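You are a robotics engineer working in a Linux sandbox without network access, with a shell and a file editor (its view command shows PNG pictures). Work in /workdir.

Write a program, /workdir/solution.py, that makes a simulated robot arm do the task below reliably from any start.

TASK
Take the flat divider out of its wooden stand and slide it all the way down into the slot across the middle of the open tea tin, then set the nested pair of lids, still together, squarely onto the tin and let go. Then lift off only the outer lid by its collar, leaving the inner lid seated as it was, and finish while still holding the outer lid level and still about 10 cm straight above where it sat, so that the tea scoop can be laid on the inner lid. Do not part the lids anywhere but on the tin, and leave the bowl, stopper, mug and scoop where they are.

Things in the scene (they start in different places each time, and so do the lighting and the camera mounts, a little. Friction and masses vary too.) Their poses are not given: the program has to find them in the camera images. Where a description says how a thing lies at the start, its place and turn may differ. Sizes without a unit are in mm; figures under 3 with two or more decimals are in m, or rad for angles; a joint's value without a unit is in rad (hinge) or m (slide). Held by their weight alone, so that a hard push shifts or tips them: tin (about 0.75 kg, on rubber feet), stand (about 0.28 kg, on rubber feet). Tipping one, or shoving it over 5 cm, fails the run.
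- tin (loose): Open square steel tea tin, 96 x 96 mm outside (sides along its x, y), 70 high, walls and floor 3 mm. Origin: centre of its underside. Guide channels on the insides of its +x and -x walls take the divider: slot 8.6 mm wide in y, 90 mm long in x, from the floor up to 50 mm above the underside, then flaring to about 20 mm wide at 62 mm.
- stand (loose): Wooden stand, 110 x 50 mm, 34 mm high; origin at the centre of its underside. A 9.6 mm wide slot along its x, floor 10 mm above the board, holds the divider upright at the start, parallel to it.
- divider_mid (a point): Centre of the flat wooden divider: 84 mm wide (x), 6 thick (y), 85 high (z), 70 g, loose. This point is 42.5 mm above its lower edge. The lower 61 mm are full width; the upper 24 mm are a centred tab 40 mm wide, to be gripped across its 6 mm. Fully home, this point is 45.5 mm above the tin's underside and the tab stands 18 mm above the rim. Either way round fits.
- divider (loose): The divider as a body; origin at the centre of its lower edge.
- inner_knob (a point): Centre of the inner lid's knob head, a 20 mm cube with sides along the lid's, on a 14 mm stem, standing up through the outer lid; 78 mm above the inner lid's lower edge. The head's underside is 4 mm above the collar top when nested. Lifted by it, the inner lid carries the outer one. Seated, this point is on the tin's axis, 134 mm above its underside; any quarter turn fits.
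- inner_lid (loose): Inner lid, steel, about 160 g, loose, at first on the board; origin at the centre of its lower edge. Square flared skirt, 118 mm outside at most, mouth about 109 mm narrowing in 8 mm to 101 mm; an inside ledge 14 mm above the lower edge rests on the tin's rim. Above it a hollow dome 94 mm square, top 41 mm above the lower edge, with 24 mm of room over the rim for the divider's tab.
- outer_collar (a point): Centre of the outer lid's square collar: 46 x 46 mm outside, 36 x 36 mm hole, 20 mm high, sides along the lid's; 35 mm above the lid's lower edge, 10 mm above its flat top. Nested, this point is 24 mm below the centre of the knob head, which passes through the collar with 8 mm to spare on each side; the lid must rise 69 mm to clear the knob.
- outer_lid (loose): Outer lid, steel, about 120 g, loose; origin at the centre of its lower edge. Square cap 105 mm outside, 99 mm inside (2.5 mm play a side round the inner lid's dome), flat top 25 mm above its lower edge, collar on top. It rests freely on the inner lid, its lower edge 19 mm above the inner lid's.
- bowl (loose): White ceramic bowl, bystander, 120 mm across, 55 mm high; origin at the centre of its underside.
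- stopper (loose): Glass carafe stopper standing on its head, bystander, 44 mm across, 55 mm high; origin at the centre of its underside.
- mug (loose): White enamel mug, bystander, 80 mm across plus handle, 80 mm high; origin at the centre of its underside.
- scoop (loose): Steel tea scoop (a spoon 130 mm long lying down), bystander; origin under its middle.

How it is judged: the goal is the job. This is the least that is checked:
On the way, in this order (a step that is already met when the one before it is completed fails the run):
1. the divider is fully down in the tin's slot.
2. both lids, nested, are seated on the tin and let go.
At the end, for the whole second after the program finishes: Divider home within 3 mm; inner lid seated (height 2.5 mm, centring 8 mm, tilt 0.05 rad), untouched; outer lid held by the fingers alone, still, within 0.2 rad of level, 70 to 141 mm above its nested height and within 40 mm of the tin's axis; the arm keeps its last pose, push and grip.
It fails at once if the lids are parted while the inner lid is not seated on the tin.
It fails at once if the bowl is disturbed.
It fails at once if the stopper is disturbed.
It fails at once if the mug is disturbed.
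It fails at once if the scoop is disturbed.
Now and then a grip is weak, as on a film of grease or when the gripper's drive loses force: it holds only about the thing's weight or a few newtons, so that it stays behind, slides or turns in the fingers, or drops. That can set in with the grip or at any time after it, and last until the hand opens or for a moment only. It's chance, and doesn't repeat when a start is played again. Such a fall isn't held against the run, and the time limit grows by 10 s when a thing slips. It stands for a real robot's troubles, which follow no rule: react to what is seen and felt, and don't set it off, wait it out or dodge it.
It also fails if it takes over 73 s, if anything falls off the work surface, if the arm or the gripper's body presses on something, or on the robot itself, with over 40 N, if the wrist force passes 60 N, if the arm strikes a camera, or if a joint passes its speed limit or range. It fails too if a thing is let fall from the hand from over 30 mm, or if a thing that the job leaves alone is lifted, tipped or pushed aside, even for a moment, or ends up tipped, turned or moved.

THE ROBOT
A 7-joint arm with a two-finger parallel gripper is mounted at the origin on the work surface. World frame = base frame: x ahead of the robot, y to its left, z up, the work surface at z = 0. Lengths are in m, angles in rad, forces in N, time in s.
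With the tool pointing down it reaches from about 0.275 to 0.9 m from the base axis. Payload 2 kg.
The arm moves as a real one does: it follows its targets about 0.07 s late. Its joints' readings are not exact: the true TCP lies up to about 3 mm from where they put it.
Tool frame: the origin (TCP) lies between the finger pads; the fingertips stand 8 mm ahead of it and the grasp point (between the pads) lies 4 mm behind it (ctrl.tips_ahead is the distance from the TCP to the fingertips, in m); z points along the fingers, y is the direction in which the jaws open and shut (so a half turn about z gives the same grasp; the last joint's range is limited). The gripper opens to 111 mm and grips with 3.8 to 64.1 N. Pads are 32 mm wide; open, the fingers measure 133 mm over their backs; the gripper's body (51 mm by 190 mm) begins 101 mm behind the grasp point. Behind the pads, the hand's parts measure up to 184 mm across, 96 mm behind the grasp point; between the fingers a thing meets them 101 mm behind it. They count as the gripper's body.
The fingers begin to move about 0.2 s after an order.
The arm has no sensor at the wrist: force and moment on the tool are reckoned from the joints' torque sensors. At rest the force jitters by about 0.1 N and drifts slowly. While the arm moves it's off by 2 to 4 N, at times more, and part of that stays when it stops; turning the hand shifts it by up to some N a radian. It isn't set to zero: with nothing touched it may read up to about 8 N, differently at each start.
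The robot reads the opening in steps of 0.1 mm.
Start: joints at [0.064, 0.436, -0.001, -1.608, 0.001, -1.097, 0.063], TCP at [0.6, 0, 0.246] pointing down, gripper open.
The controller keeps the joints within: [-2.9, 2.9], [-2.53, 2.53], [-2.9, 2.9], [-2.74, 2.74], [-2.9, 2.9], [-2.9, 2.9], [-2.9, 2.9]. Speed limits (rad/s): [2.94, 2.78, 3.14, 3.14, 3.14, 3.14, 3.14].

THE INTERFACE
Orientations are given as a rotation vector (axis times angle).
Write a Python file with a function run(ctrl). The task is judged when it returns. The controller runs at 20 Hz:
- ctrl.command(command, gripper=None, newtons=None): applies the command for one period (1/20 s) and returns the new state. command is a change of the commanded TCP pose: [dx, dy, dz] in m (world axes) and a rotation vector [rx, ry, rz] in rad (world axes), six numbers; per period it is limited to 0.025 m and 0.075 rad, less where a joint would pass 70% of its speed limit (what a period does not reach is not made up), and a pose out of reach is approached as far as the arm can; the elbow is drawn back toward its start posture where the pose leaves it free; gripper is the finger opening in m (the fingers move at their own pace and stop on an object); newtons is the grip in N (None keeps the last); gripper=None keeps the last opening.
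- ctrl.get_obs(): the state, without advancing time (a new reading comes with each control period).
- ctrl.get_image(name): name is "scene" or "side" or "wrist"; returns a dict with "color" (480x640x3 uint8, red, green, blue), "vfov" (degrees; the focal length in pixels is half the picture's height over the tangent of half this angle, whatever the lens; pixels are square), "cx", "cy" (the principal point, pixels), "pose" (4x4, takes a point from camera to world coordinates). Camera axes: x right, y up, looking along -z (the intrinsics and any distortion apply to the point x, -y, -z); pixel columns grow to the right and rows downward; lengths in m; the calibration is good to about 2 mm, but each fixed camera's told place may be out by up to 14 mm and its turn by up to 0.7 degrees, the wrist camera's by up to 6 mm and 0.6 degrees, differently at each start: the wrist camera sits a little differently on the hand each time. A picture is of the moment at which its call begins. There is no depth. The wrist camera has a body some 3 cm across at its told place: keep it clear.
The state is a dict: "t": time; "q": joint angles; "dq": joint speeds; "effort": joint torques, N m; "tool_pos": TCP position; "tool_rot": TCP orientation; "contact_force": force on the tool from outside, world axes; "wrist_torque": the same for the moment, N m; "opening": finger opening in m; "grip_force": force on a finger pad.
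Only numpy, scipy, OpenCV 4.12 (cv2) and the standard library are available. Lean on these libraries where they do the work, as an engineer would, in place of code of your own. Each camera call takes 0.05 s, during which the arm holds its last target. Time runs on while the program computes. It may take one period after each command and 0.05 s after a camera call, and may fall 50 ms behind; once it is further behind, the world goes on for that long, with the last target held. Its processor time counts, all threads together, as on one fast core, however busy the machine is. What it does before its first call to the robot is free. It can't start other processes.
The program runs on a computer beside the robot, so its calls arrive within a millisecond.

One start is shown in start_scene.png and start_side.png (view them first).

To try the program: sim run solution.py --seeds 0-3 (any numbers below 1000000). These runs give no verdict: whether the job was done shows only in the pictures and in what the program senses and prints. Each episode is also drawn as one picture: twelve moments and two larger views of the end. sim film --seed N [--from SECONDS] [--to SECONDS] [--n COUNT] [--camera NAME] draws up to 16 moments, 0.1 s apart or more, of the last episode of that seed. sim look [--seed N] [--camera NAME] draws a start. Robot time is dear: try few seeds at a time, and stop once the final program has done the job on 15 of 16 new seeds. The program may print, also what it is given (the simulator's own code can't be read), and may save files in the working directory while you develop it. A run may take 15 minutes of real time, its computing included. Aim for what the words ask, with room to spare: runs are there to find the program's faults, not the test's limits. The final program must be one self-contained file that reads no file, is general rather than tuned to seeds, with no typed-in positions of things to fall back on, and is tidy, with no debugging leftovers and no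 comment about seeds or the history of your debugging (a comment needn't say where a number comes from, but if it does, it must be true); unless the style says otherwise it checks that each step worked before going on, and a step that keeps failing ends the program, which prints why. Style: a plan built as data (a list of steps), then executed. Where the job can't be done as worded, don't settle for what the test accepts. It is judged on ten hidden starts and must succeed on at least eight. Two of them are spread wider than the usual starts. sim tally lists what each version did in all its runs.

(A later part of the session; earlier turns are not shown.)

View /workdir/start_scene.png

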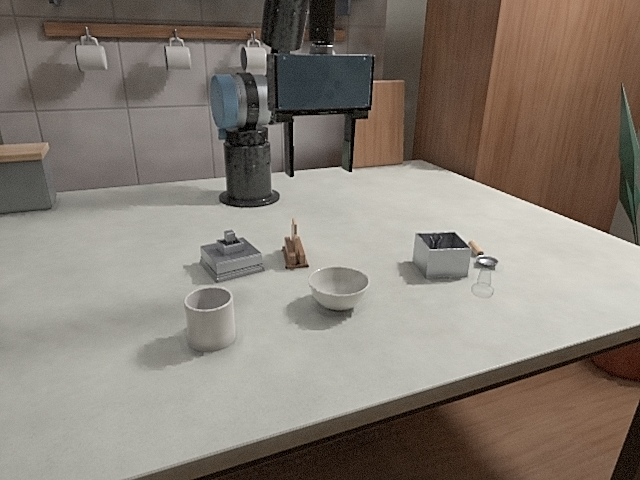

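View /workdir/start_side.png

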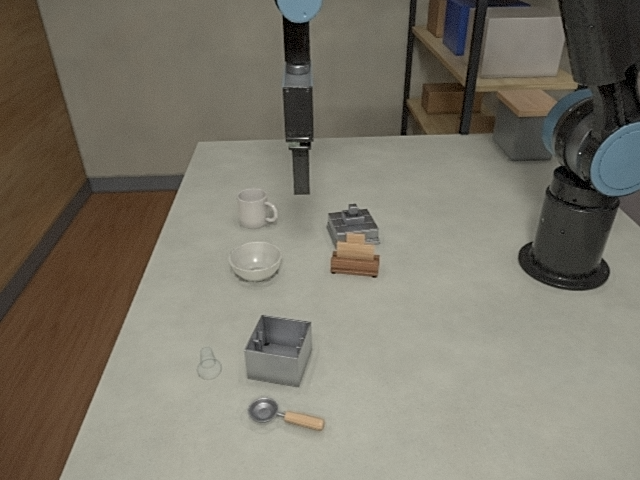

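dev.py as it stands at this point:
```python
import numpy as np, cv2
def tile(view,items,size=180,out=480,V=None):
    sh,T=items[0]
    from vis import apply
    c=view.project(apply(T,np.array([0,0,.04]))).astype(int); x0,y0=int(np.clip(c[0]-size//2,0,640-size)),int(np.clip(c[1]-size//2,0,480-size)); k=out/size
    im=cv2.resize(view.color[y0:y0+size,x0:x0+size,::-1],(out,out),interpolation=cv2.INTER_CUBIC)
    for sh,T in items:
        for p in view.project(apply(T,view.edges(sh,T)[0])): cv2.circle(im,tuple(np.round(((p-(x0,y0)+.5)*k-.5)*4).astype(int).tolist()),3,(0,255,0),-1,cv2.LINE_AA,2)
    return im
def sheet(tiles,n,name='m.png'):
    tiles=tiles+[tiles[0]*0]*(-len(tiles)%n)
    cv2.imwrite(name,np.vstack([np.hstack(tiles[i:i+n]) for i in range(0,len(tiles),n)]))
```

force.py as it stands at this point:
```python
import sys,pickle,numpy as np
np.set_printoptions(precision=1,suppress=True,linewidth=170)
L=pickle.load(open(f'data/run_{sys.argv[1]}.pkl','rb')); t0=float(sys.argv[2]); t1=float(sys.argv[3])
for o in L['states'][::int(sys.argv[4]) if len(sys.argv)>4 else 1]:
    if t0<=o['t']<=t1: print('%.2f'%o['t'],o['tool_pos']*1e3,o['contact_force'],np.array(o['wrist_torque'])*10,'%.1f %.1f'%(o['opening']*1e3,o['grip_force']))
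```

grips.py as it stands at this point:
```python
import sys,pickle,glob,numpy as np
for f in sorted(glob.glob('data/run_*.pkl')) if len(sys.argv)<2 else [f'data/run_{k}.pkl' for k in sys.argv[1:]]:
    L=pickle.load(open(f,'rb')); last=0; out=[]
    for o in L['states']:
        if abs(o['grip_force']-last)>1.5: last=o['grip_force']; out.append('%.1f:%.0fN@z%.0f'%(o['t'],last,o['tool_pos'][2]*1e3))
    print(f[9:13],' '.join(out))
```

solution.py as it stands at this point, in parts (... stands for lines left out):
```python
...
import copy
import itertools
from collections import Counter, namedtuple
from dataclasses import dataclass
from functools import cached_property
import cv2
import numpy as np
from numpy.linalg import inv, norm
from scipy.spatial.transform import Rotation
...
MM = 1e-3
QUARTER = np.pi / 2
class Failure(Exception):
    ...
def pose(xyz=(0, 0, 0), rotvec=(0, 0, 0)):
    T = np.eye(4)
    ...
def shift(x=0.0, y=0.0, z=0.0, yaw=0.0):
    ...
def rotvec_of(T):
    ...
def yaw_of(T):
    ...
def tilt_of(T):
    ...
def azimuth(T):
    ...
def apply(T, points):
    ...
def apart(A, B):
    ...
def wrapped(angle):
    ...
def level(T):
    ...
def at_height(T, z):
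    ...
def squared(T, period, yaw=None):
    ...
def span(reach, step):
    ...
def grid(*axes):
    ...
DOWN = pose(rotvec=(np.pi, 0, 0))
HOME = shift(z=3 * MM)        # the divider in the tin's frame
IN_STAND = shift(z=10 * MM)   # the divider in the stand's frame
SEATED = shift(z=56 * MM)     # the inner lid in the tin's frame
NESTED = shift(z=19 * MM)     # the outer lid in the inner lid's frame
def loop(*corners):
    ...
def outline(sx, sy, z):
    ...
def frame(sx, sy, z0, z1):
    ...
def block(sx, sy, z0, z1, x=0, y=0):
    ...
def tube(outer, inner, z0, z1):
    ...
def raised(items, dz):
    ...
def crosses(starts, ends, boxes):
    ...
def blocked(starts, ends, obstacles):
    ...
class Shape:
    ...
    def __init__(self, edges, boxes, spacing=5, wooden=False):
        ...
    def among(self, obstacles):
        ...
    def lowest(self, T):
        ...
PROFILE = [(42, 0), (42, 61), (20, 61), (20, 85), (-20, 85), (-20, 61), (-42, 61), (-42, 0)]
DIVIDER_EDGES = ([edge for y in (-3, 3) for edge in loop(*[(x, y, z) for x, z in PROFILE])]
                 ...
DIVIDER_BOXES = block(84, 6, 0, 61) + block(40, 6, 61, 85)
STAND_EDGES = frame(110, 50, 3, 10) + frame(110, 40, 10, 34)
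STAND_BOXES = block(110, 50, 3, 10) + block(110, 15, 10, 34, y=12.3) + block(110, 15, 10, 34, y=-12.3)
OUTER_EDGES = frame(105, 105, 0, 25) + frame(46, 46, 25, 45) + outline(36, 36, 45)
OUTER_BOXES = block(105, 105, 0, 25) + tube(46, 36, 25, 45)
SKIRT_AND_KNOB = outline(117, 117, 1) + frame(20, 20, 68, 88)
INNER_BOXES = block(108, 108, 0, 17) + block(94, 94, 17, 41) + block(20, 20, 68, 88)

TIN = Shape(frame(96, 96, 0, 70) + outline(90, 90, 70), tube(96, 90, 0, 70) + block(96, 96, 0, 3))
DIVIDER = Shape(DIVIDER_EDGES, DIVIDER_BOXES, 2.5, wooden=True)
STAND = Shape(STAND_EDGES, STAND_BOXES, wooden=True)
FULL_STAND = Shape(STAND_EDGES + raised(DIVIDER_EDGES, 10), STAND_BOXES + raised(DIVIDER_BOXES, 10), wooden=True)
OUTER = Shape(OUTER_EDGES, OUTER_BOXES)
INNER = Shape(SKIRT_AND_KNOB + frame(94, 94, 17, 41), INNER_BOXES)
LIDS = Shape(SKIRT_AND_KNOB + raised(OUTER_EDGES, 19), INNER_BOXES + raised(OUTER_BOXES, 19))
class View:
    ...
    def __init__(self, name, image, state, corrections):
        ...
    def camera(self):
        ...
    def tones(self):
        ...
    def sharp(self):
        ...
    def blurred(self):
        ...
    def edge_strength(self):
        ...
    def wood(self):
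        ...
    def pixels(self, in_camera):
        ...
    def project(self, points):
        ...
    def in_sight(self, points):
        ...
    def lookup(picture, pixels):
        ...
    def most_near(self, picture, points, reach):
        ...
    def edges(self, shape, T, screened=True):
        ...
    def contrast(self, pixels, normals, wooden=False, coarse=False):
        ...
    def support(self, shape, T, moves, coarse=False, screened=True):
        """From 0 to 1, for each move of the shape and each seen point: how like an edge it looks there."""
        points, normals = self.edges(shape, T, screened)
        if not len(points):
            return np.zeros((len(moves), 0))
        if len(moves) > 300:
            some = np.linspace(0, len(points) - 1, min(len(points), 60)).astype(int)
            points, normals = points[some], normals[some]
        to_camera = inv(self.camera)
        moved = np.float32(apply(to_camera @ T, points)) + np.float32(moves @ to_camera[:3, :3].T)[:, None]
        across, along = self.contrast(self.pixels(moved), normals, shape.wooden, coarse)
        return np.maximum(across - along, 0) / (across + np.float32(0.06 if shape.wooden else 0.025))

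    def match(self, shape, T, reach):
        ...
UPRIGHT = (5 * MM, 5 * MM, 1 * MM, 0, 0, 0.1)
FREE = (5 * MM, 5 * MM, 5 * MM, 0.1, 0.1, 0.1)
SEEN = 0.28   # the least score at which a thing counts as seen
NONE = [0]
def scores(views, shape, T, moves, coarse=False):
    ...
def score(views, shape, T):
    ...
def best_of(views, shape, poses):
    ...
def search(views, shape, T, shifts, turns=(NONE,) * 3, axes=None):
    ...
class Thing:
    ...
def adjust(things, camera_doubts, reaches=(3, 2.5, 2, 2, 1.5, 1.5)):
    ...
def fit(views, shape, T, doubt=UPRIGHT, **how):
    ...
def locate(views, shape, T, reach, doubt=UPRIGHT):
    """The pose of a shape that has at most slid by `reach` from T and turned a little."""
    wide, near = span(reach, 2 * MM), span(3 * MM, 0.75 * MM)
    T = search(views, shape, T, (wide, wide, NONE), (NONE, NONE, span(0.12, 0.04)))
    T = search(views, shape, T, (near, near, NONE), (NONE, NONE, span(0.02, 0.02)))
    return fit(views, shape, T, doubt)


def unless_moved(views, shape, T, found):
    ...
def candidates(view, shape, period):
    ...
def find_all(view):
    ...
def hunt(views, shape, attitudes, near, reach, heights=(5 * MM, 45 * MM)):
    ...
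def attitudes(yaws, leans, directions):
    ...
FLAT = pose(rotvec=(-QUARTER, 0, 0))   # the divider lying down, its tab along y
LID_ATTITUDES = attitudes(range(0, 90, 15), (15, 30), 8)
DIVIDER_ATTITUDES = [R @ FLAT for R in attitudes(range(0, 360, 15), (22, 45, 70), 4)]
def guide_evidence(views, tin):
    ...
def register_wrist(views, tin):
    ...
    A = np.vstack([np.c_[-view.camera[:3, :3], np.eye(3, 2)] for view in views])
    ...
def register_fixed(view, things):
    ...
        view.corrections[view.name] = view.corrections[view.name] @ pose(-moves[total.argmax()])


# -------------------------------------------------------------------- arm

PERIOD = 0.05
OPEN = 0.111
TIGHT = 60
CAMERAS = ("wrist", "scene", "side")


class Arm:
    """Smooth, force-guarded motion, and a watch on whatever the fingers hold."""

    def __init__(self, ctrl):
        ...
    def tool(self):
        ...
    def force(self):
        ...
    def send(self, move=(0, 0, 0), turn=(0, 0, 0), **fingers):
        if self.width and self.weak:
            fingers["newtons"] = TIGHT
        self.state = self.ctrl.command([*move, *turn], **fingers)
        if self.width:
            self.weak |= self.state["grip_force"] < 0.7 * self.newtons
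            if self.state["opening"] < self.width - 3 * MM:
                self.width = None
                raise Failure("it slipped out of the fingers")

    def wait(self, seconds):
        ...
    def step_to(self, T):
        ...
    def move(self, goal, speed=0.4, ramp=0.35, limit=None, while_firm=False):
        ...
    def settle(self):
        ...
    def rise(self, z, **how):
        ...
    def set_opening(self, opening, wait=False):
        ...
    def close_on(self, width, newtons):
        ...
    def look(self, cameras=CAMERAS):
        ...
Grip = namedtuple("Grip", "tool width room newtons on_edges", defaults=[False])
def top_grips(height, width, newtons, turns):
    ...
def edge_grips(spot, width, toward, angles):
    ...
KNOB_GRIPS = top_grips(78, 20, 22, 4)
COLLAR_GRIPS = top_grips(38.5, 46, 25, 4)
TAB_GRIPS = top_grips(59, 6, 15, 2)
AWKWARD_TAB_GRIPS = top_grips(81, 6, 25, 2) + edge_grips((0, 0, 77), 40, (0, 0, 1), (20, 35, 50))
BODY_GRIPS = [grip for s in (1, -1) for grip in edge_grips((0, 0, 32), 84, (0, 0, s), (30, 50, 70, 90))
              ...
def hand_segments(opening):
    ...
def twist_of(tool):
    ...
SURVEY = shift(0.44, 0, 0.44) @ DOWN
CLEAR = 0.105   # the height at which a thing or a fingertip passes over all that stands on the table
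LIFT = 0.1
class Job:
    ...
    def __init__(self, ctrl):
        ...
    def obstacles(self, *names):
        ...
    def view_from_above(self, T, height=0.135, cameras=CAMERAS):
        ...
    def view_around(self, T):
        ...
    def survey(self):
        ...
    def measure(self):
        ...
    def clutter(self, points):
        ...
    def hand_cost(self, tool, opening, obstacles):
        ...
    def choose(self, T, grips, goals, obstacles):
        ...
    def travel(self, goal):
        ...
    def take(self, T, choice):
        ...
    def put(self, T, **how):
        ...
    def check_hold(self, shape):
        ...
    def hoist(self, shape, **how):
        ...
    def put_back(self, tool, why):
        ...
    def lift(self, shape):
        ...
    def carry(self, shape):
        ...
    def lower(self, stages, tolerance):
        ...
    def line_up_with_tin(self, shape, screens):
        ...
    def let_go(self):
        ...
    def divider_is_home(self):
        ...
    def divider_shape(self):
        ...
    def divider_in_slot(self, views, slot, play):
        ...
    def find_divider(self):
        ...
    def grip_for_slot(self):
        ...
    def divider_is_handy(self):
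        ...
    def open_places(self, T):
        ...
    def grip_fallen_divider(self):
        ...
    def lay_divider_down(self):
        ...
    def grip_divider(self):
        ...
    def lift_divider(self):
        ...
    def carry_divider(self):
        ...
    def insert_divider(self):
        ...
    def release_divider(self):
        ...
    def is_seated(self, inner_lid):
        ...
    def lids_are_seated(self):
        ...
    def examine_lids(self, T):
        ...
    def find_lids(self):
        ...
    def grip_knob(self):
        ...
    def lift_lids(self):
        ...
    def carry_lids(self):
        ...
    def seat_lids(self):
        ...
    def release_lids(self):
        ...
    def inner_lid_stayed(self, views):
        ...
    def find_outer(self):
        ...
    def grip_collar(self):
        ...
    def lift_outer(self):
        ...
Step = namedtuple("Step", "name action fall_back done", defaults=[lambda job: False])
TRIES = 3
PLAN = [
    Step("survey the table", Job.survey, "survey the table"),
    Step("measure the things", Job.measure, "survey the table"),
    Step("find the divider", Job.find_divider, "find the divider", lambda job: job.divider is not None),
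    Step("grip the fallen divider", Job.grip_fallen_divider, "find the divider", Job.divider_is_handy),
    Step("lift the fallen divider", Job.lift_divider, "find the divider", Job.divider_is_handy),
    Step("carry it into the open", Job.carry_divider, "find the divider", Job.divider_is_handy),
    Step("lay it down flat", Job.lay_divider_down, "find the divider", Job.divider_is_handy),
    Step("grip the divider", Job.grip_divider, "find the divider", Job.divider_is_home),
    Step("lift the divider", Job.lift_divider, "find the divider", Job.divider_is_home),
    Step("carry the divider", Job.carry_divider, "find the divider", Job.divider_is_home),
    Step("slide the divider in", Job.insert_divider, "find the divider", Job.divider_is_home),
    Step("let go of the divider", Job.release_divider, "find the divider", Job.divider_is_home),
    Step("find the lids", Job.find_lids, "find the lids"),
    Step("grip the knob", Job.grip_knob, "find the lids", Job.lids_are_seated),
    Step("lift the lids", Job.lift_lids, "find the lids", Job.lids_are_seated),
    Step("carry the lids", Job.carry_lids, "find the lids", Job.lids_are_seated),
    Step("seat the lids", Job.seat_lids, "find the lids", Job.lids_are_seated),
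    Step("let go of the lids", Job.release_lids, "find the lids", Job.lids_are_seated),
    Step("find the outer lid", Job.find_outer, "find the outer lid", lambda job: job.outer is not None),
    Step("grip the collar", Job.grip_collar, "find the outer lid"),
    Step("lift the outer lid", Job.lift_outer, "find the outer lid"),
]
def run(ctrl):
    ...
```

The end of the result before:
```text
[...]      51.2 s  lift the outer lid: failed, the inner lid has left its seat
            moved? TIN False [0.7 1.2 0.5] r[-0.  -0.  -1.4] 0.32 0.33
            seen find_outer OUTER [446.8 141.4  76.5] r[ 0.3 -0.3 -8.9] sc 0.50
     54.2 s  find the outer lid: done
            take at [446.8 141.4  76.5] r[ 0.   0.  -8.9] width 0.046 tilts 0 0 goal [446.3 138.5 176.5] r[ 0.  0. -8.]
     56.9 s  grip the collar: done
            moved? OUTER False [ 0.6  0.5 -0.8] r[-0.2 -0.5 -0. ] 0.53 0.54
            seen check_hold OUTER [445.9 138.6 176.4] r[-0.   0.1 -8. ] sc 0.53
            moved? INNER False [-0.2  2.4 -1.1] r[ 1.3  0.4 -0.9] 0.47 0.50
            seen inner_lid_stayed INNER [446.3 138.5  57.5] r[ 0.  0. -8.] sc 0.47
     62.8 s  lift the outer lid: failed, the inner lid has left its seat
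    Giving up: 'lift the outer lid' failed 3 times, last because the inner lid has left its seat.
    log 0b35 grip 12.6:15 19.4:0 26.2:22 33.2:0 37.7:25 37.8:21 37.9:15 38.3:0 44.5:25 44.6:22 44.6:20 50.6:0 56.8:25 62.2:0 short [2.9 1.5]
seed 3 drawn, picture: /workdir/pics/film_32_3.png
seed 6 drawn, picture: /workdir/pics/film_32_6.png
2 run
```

```bash
cd /workdir; cat > ev2.py <<'E'
import sys,pickle,glob,time
from solution import *
import solution as S
from dev import sheet
np.set_printoptions(precision=1,suppress=True,linewidth=190)
fmt=lambda T:'%s%s'%(T[:3,3]*1e3,np.degrees(rotvec_of(T)))
def tile(view,sh,T,size,out=480):
    c=view.project(S.apply(T,np.array([0,0,.04]))).astype(int); x0,y0=int(np.clip(c[0]-size//2,0,640-size)),int(np.clip(c[1]-size//2,0,480-size)); k=out/size
    im=cv2.resize(view.color[y0:y0+size,x0:x0+size,::-1],(out,out),interpolation=cv2.INTER_CUBIC)
    for p in view.project(S.apply(T,view.edges(sh,T)[0])): cv2.circle(im,tuple(np.round(((p-(x0,y0)+.5)*k-.5)*4).astype(int).tolist()),3,(0,255,0),-1,cv2.LINE_AA,2)
    return im
class Replay:
    def __init__(s,L): s.L=L; s.i=0
    def get_obs(s): return s.L['images'][s.i][2]
    def command(s,*a,**k): return s.get_obs()
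    def get_image(s,n): s.i+=1; assert s.L['images'][s.i-1][0]==n; return s.L['images'][s.i-1][1]
def measured(f):
    L=pickle.load(open(f,'rb')); j=Job(Replay(L)); j.survey(); j.measure(); return j,L
if __name__=='__main__':
    tiles=[]
    rw=S.register_wrist
    def spy(views,tin):
        for v in views:
            T=locate([v], TIN, tin, 0.024, (5 * MM,) * 3 + (0, 0, 0.1)); print('     view',fmt(T),'%.2f'%score([v],TIN,T)); tiles.append(tile(v,TIN,T,170))
        T=rw(views,tin); print('     reg',fmt(T),fmt(views[0].corrections['wrist'])); return T
    S.register_wrist=spy
    for f in sys.argv[1:]:
        j,L=measured(f); print(f,fmt(j.tin),fmt(j.lids),fmt(j.divider),'\n       ',*[fmt(T) for T in j.arm.corrections.values()])
    sheet(tiles[:12],4)
E
python3 ev2.py old/run_0b35.pkl data/run_0b35.pkl old/run_7081.pkl data/run_7081.pkl; python3 force.py 0b35 37.6 38.4;python3 force.py 0b35 44.4 46 3
```

View /workdir/m.png

```text
     view [443.1 134.3  -3.9][ 0.  -0.  -7.7] 0.50
     view [441.8 138.4   4.2][ 0.  -0.  -7.7] 0.55
     reg [444.5 137.    0. ][ 0.   0.  -7.7] [-2.9 -1.  -0.1][0. 0. 0.]
old/run_0b35.pkl [443.7 137.7   0.4][-0. -0. -8.] [ 566.5 -328.7   -0.4][ 0.   0.  -6.3] [624.   72.4   9.3][ 0.   0.  14.1] 
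        [-2.6 -0.6  3.6][0.2 0.1 0.4] [ 0.5  4.3 -1.8][0.2 0.3 0.1] [-1.  -3.6  0.8][-0.1 -0.2 -0.4]
     view [443.2 134.1  -3.8][ 0.  -0.  -7.8] 0.52
     view [443.6 140.8  -3.7][ 0.  -0.  -7.7] 0.52
     reg [446.7 137.2   0. ][ 0.   0.  -7.8] [-3.5 -2.2 -4.4][0. 0. 0.]
data/run_0b35.pkl [446.8 137.2  -0.4][-0.  -0.  -8.1] [ 569.1 -327.6    1.8][ 0.  -0.  -6.1] [625.9  74.4  12.8][ 0.  0. 14.] 
        [-4.5 -1.8 -3.7][0.2 0.2 0.3] [ 9.2  0.6 -2.8][-0.  -0.1  0.3] [ 0.3 -2.9  4.1][-0.1 -0.3 -0.1]
     view [ 554.1 -130.7    1.9][0.  0.  6.7] 0.69
     view [ 554.  -131.    -0.5][0.  0.  6.4] 0.70
     reg [ 554.2 -130.9    0. ][0.  0.  6.7] [ 0.2 -0.2  0.7][0. 0. 0.]
old/run_7081.pkl [ 553.8 -131.    -0.6][-0.  -0.   6.2] [465.9  12.8   0.1][ -0.    0.  -14.2] [598.1 276.4  10.9][  0.   -0.  -21.5] 
        [-1.   0.2  2.1][0.1 0.3 0.4] [ 5.1  1.9 -9.6][ 0.5 -0.1 -0.3] [ 4.5 -2.4 -0.7][-0.4 -0.3 -0.6]
     view [ 554.1 -130.7    2. ][0.  0.  6.7] 0.70
     view [ 553.6 -130.7    0.7][0.  0.  6.6] 0.68
     reg [ 553.9 -130.9    0. ][0.  0.  6.7] [ 0.2 -0.   1.4][0. 0. 0.]
data/run_7081.pkl [ 553.7 -131.    -0.8][-0.  -0.   6.2] [465.8  12.8  -0.6][ -0.    0.  -14.2] [597.9 276.6  12.1][  0.   -0.  -21.5] 
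        [-1.   0.4  2.5][0.1 0.2 0.4] [ 5.9  4.  -8. ][ 0.5 -0.2  0. ] [ 6.2 -5.5 -1.1][-0.5 -0.4 -0.5]
37.62 [446.3 136.6 114.4] [-1.   3.5 -0.1] [ 5.4  1.4 -5.9] 52.1 0.0
37.67 [446.3 136.6 114.4] [-0.7  4.  -1.1] [ 5.8  0.8 -5.9] 45.9 25.0
37.72 [446.2 136.6 114.4] [-0.9  3.4 -1.4] [ 5.3  1.1 -5.8] 45.9 25.0
37.77 [446.2 136.6 114.4] [-1.   3.5 -1.3] [ 5.3  1.2 -5.7] 45.9 25.0
37.82 [446.2 136.7 114.4] [-0.9  3.3 -0.9] [ 5.4  1.1 -5.6] 45.9 21.1
37.87 [446.1 136.7 114.4] [-1.   3.5 -0.9] [ 5.8  1.1 -5.7] 45.9 14.9
37.92 [446.  136.6 114.5] [-0.9  3.4 -1.3] [ 5.5  0.7 -5.6] 45.9 14.3
37.97 [445.9 136.5 114.8] [-1.   3.3 -1.1] [ 5.2  1.  -5.5] 45.9 14.3
38.02 [446.  136.5 114.9] [-0.6  3.5 -1.3] [ 5.2  0.4 -5.2] 45.9 14.2
38.07 [445.9 136.6 114.9] [-0.7  3.4 -1.2] [ 5.2  0.6 -5.2] 45.9 14.2
38.12 [446.1 136.7 114.9] [-0.8  3.5 -1.4] [ 5.4  0.6 -5.3] 45.9 14.2
38.17 [446.3 136.7 114.9] [-0.6  3.5 -1.6] [ 5.6  0.5 -5.5] 45.9 14.2
38.22 [446.3 136.7 114.9] [-0.8  3.4 -1.6] [ 5.7  0.5 -5.5] 45.9 14.2
38.27 [446.3 136.7 114.9] [-0.8  3.4 -1.8] [ 5.6  0.6 -5.4] 45.9 14.2
38.32 [446.3 136.7 115. ] [-0.7  3.3 -0.5] [ 5.5  0.6 -5.3] 52.2 0.0
38.37 [446.4 136.7 115. ] [-0.9  3.4 -0.4] [ 5.4  0.8 -5.5] 62.7 0.0
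44.40 [446.6 139.2 115. ] [-0.7  4.5  0.6] [ 5.7  1.8 -6.7] 52.1 0.0
44.55 [446.7 139.3 115. ] [-0.7  4.3  0.7] [ 5.7  1.8 -6.6] 45.9 25.0
44.70 [446.4 139.2 115.1] [-0.6  4.3 -0.7] [ 5.3  1.8 -6.4] 45.9 19.5
44.85 [445.9 139.4 119.5] [-0.9  4.1 -1.6] [ 6.6  0.8 -6.7] 45.9 19.4
45.00 [446.8 139.5 125.8] [-0.6  3.9 -0.8] [ 5.5  1.1 -6. ] 45.9 19.4
45.15 [446.8 139.5 130.9] [-0.3  4.5 -0.8] [ 6.3  1.  -6.4] 45.9 19.4
45.30 [446.7 139.4 135.7] [ 0.3  4.8 -1.2] [ 6.9 -0.4 -6. ] 45.9 19.4
45.45 [447.  139.4 140.1] [-0.   4.4 -0.6] [ 6.1  0.2 -5.7] 45.9 19.4
45.60 [446.7 139.3 141.1] [ 0.   4.5 -0.9] [ 5.9  0.8 -5.9] 45.9 19.4
45.75 [445.9 138.9 148. ] [-0.5  4.5 -1.9] [ 6.4  0.7 -6.3] 45.9 19.4
45.90 [447.  139.3 164.4] [-0.7  4.2 -1.3] [ 6.4  0.6 -6.2] 45.9 19.4
```

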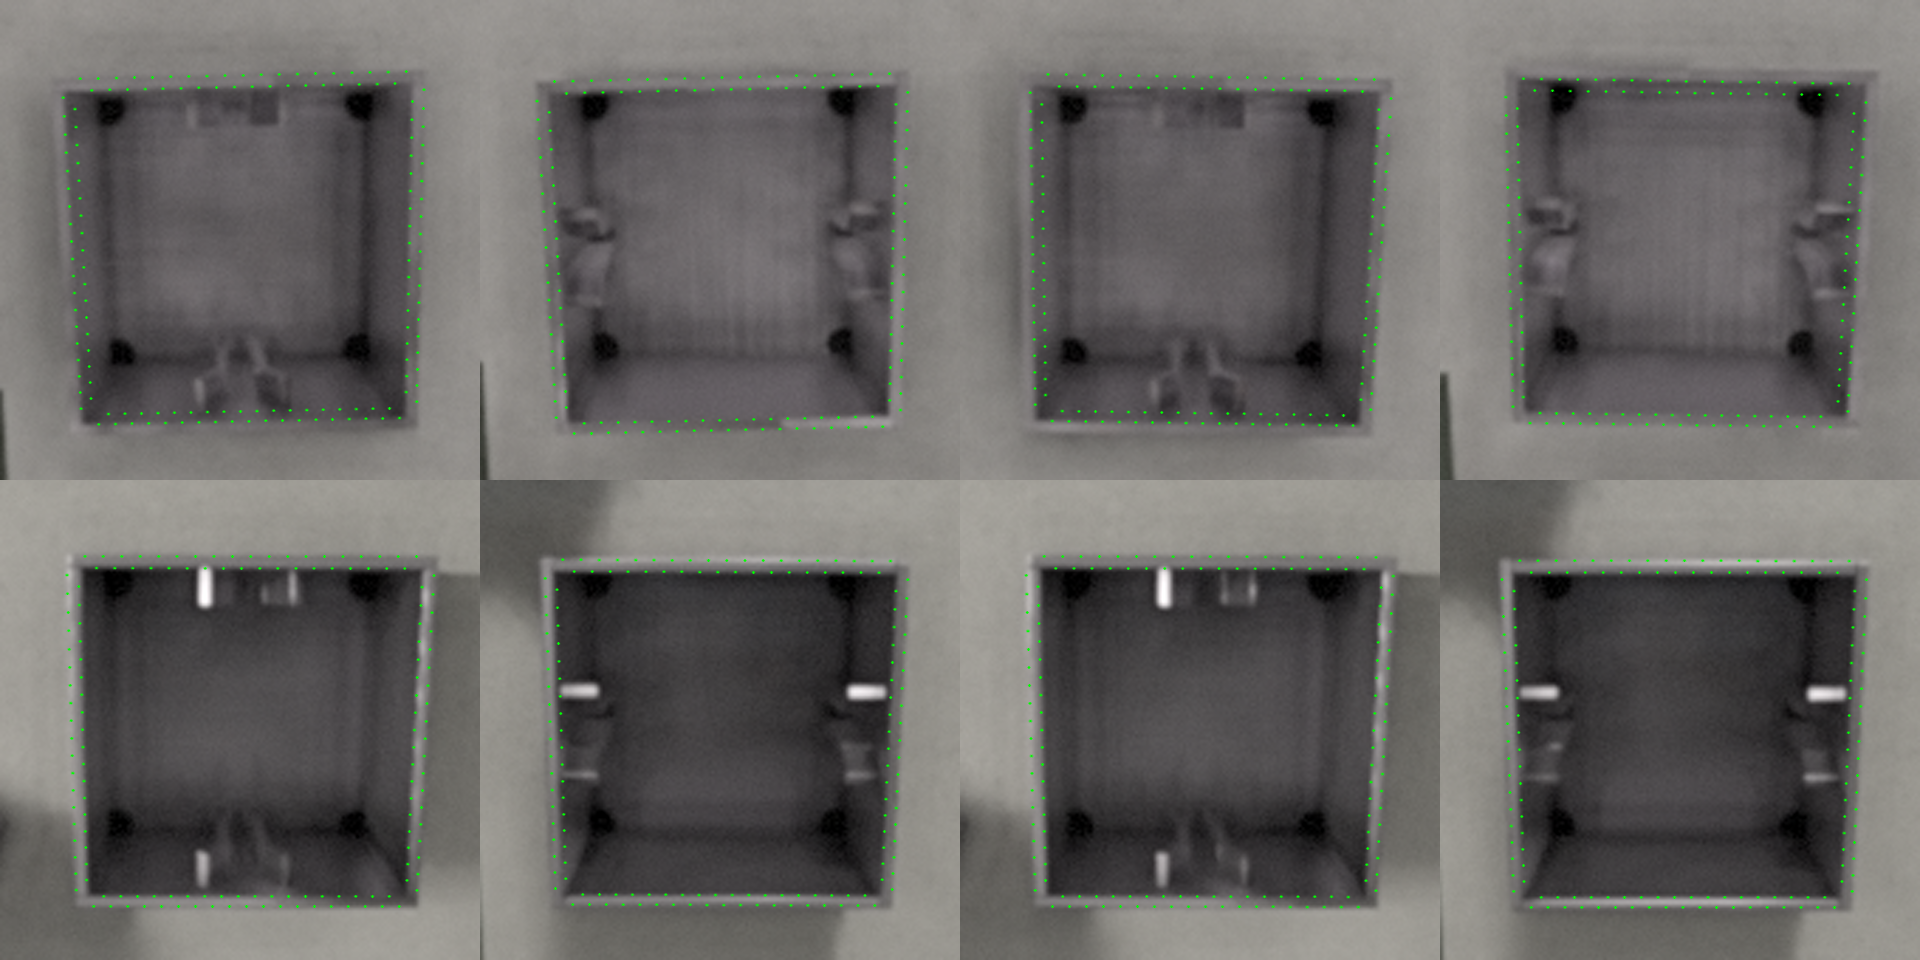

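```bash
cd /workdir; python3 - <<'E'
s=open('solution.py').read()
def rep(a,b,n=1):
    global s
    assert s.count(a)>=1,a
    s=s.replace(a,b)
rep('''TIN = Shape(frame(96, 96, 0, 70) + outline(90, 90, 70), tube''','''# The rim's inner edge counts double: it shows in any light, which the outer edge does not.
TIN = Shape(frame(96, 96, 0, 70) + 2 * outline(90, 90, 70), tube''')
rep('''    T = search(views, shape, T, (near, near, NONE), (NONE, NONE, span(0.02, 0.02)))''','''    heights = span(1.5 * doubt[2], 2.5 * MM)
    T = search(views, shape, T, (near, near, heights), (NONE, NONE, span(0.02, 0.02)))''')
rep("span(reach, 2 * MM), span(3 * MM, 0.75 * MM)","span(reach, 2 * MM), span(4 * MM, 0.8 * MM)")
rep("        if len(moves) > 300:\n","        if coarse and len(moves) > 300:\n")
rep('''        if self.width and self.weak:
            fingers["newtons"] = TIGHT
''','')
rep("TIGHT = 60\n","")
rep("0.7 * self.newtons","0.88 * self.newtons")
open('solution.py','w').write(s)
E
cat > ev3.py <<'E'
from ev2 import *
for f in sorted(glob.glob('old/run_*')+glob.glob('data/run_*'),key=lambda s:s[-8:]):
    L=pickle.load(open(f,'rb')); C={n:np.eye(4) for n in CAMERAS}
    V=[View(n,im,o,C) for n,im,o in L['images'][:8]]
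    tin,lids,stand=find_all(V[0]); out=[]
    for sh,T,vs in ((TIN,tin,V[4:6]),(FULL_STAND,stand,V[6:8])):
        seen=[locate([v],sh,T,.024,(5*MM,)*3+(0,0,.1)) for v in vs]
        A = np.vstack([np.c_[-view.camera[:3, :3], np.eye(3, 2)] for view in vs])
        x=np.linalg.lstsq(A, np.concatenate([T[:3, 3] for T in seen]))[0]
        out+=[x[:3]*1e3,np.array([T[2,3] for T in seen])*1e3]
    t=time.process_time(); j,L=measured(f)
    print(f[-8:-4],*out,'|',fmt(j.arm.corrections['wrist']),j.tin[:3,3]*1e3,j.lids[:3,3]*1e3,j.divider[:3,3]*1e3,'%.1fs'%(time.process_time()-t))
E
python3 ev3.py
```

```text
07f8 [-1.3 -2.9 -0.3] [0.4 0.4] [-0.8 -3.  -3. ] [-2.1 -2.5] | [-2.4 -2.3 -0. ][0.2 0.2 0.5] [508.4 343.5  -0.4] [439.4 -51.4  -1.4] [ 521.2 -170.5   10.6] 1.6s
07f8 [-1.3 -2.9 -0.3] [0.4 0.4] [-0.8 -3.  -3. ] [-2.1 -2.5] | [-2.4 -2.3 -0. ][0.2 0.2 0.5] [508.4 343.5  -0.4] [439.4 -51.4  -1.4] [ 521.2 -170.5   10.6] 1.7s
0b35 [-1.9 -1.2  3.9] [4.2 4. ] [-1.7 -1.1  0.1] [0.7 0. ] | [-2.2 -0.3  3.2][0.2 0.  0.4] [443.6 137.7   0.8] [ 566.4 -328.8    1.5] [623.7  72.2  10.3] 1.7s
0b35 [-1.8 -1.2  4.2] [4.3 4.3] [-1.8 -0.9  0. ] [-0.4  0.8] | [-1.6 -0.1  3.3][ 0.2 -0.1  0.3] [443.6 137.7   0.9] [ 566.3 -329.     1.4] [623.6  72.2  10.9] 1.7s
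2287 [ 0.9 -0.8 -0.7] [-0.1 -0.9] [ 0.9 -0.7 -3.3] [-3.5 -2.6] | [ 0.5 -0.1 -0. ][0.2 0.1 0.5] [619.1 123.4  -0.7] [432.7 116.4  -0. ] [ 514.5 -112.4    9.1] 1.8s
2287 [ 0.9 -0.8 -0.7] [-0.1 -0.9] [ 0.9 -0.7 -3.3] [-3.5 -2.6] | [ 0.5 -0.1 -0. ][0.2 0.1 0.5] [619.1 123.4  -0.7] [432.7 116.4  -0. ] [ 514.5 -112.4    9.1] 1.6s
2b42 [ 4.3 -2.  -0.1] [0.3 0.3] [ 4.5 -2.2 -3.8] [-3.  -3.4] | [ 3.7 -1.6 -0.1][0.1 0.1 0.2] [ 595.6 -220.4   -0. ] [594.2 -55.    1.3] [620.5 216.9  11.1] 1.7s
2b42 [ 4.3 -2.  -0.1] [0.3 0.3] [ 4.5 -2.2 -3.8] [-3.  -3.4] | [ 3.7 -1.6 -0.1][0.1 0.1 0.2] [ 595.6 -220.4   -0. ] [594.2 -55.    1.3] [620.5 216.9  11.1] 1.6s
4e2b [-1.6 -3.6 -3.6] [-1.9 -3.5] [-1.7 -2.9 -6.2] [-5.8 -5. ] | [-1.7 -3.5 -3.4][0. 0. 0.] [556.8 -20.2  -0.1] [440.7 135.7   0. ] [ 589.2 -243.3   10.1] 1.7s
4e2b [-1.6 -3.6 -3.6] [-1.9 -3.5] [-1.7 -2.9 -6.2] [-5.8 -5. ] | [-1.7 -3.5 -3.4][0. 0. 0.] [556.8 -20.2  -0.1] [440.7 135.7   0. ] [ 589.2 -243.3   10.1] 1.6s
4fbf [-1.9  5.1 -2.6] [-3.5 -3.8] [-2.4  6.  -7.4] [-8.8 -8.3] | [-2.4  5.2 -2.2][ 0.   0.1 -0.1] [557.5 254.7  -0.4] [ 425.2 -342.5    0.3] [634.4 -42.7  10.4] 1.6s
4fbf [-1.9  5.1 -2.6] [-3.5 -3.8] [-2.4  6.  -7.4] [-8.8 -8.3] | [-2.4  5.2 -2.2][ 0.   0.1 -0.1] [557.5 254.7  -0.4] [ 425.2 -342.5    0.3] [634.4 -42.7  10.4] 1.6s
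7081 [0.2 0.1 1.7] [1.8 1.4] [ 0.3  0.  -3.5] [-3.7 -3.2] | [-0.9  0.1  2. ][0.  0.2 0.5] [ 553.7 -131.    -0.4] [465.8  13.   -0.4] [598.  276.7  13.1] 1.7s
7081 [0.2 0.1 1.7] [1.8 1.4] [ 0.3  0.  -3.1] [-3.2 -2.9] | [-0.8  0.2  2.4][0.1 0.2 0.5] [ 553.6 -131.    -0.8] [465.7  13.   -1. ] [597.9 276.7  13.3] 1.6s
909f [-0.2  2.6 -5.2] [-5.7 -5.5] [-0.2  2.6 -8.2] [-8.7 -8.5] | [-0.4  3.3 -5.1][0.2 0.  0.3] [543.6 -75.8   0.1] [626.  116.   -0.7] [ 608.7 -300.1   10.3] 1.5s
909f [-0.2  2.6 -5.2] [-5.7 -5.5] [-0.2  2.6 -8.2] [-8.7 -8.5] | [-0.4  3.3 -5.1][0.2 0.  0.3] [543.6 -75.8   0.1] [626.  116.   -0.7] [ 608.7 -300.1   10.3] 1.4s
```

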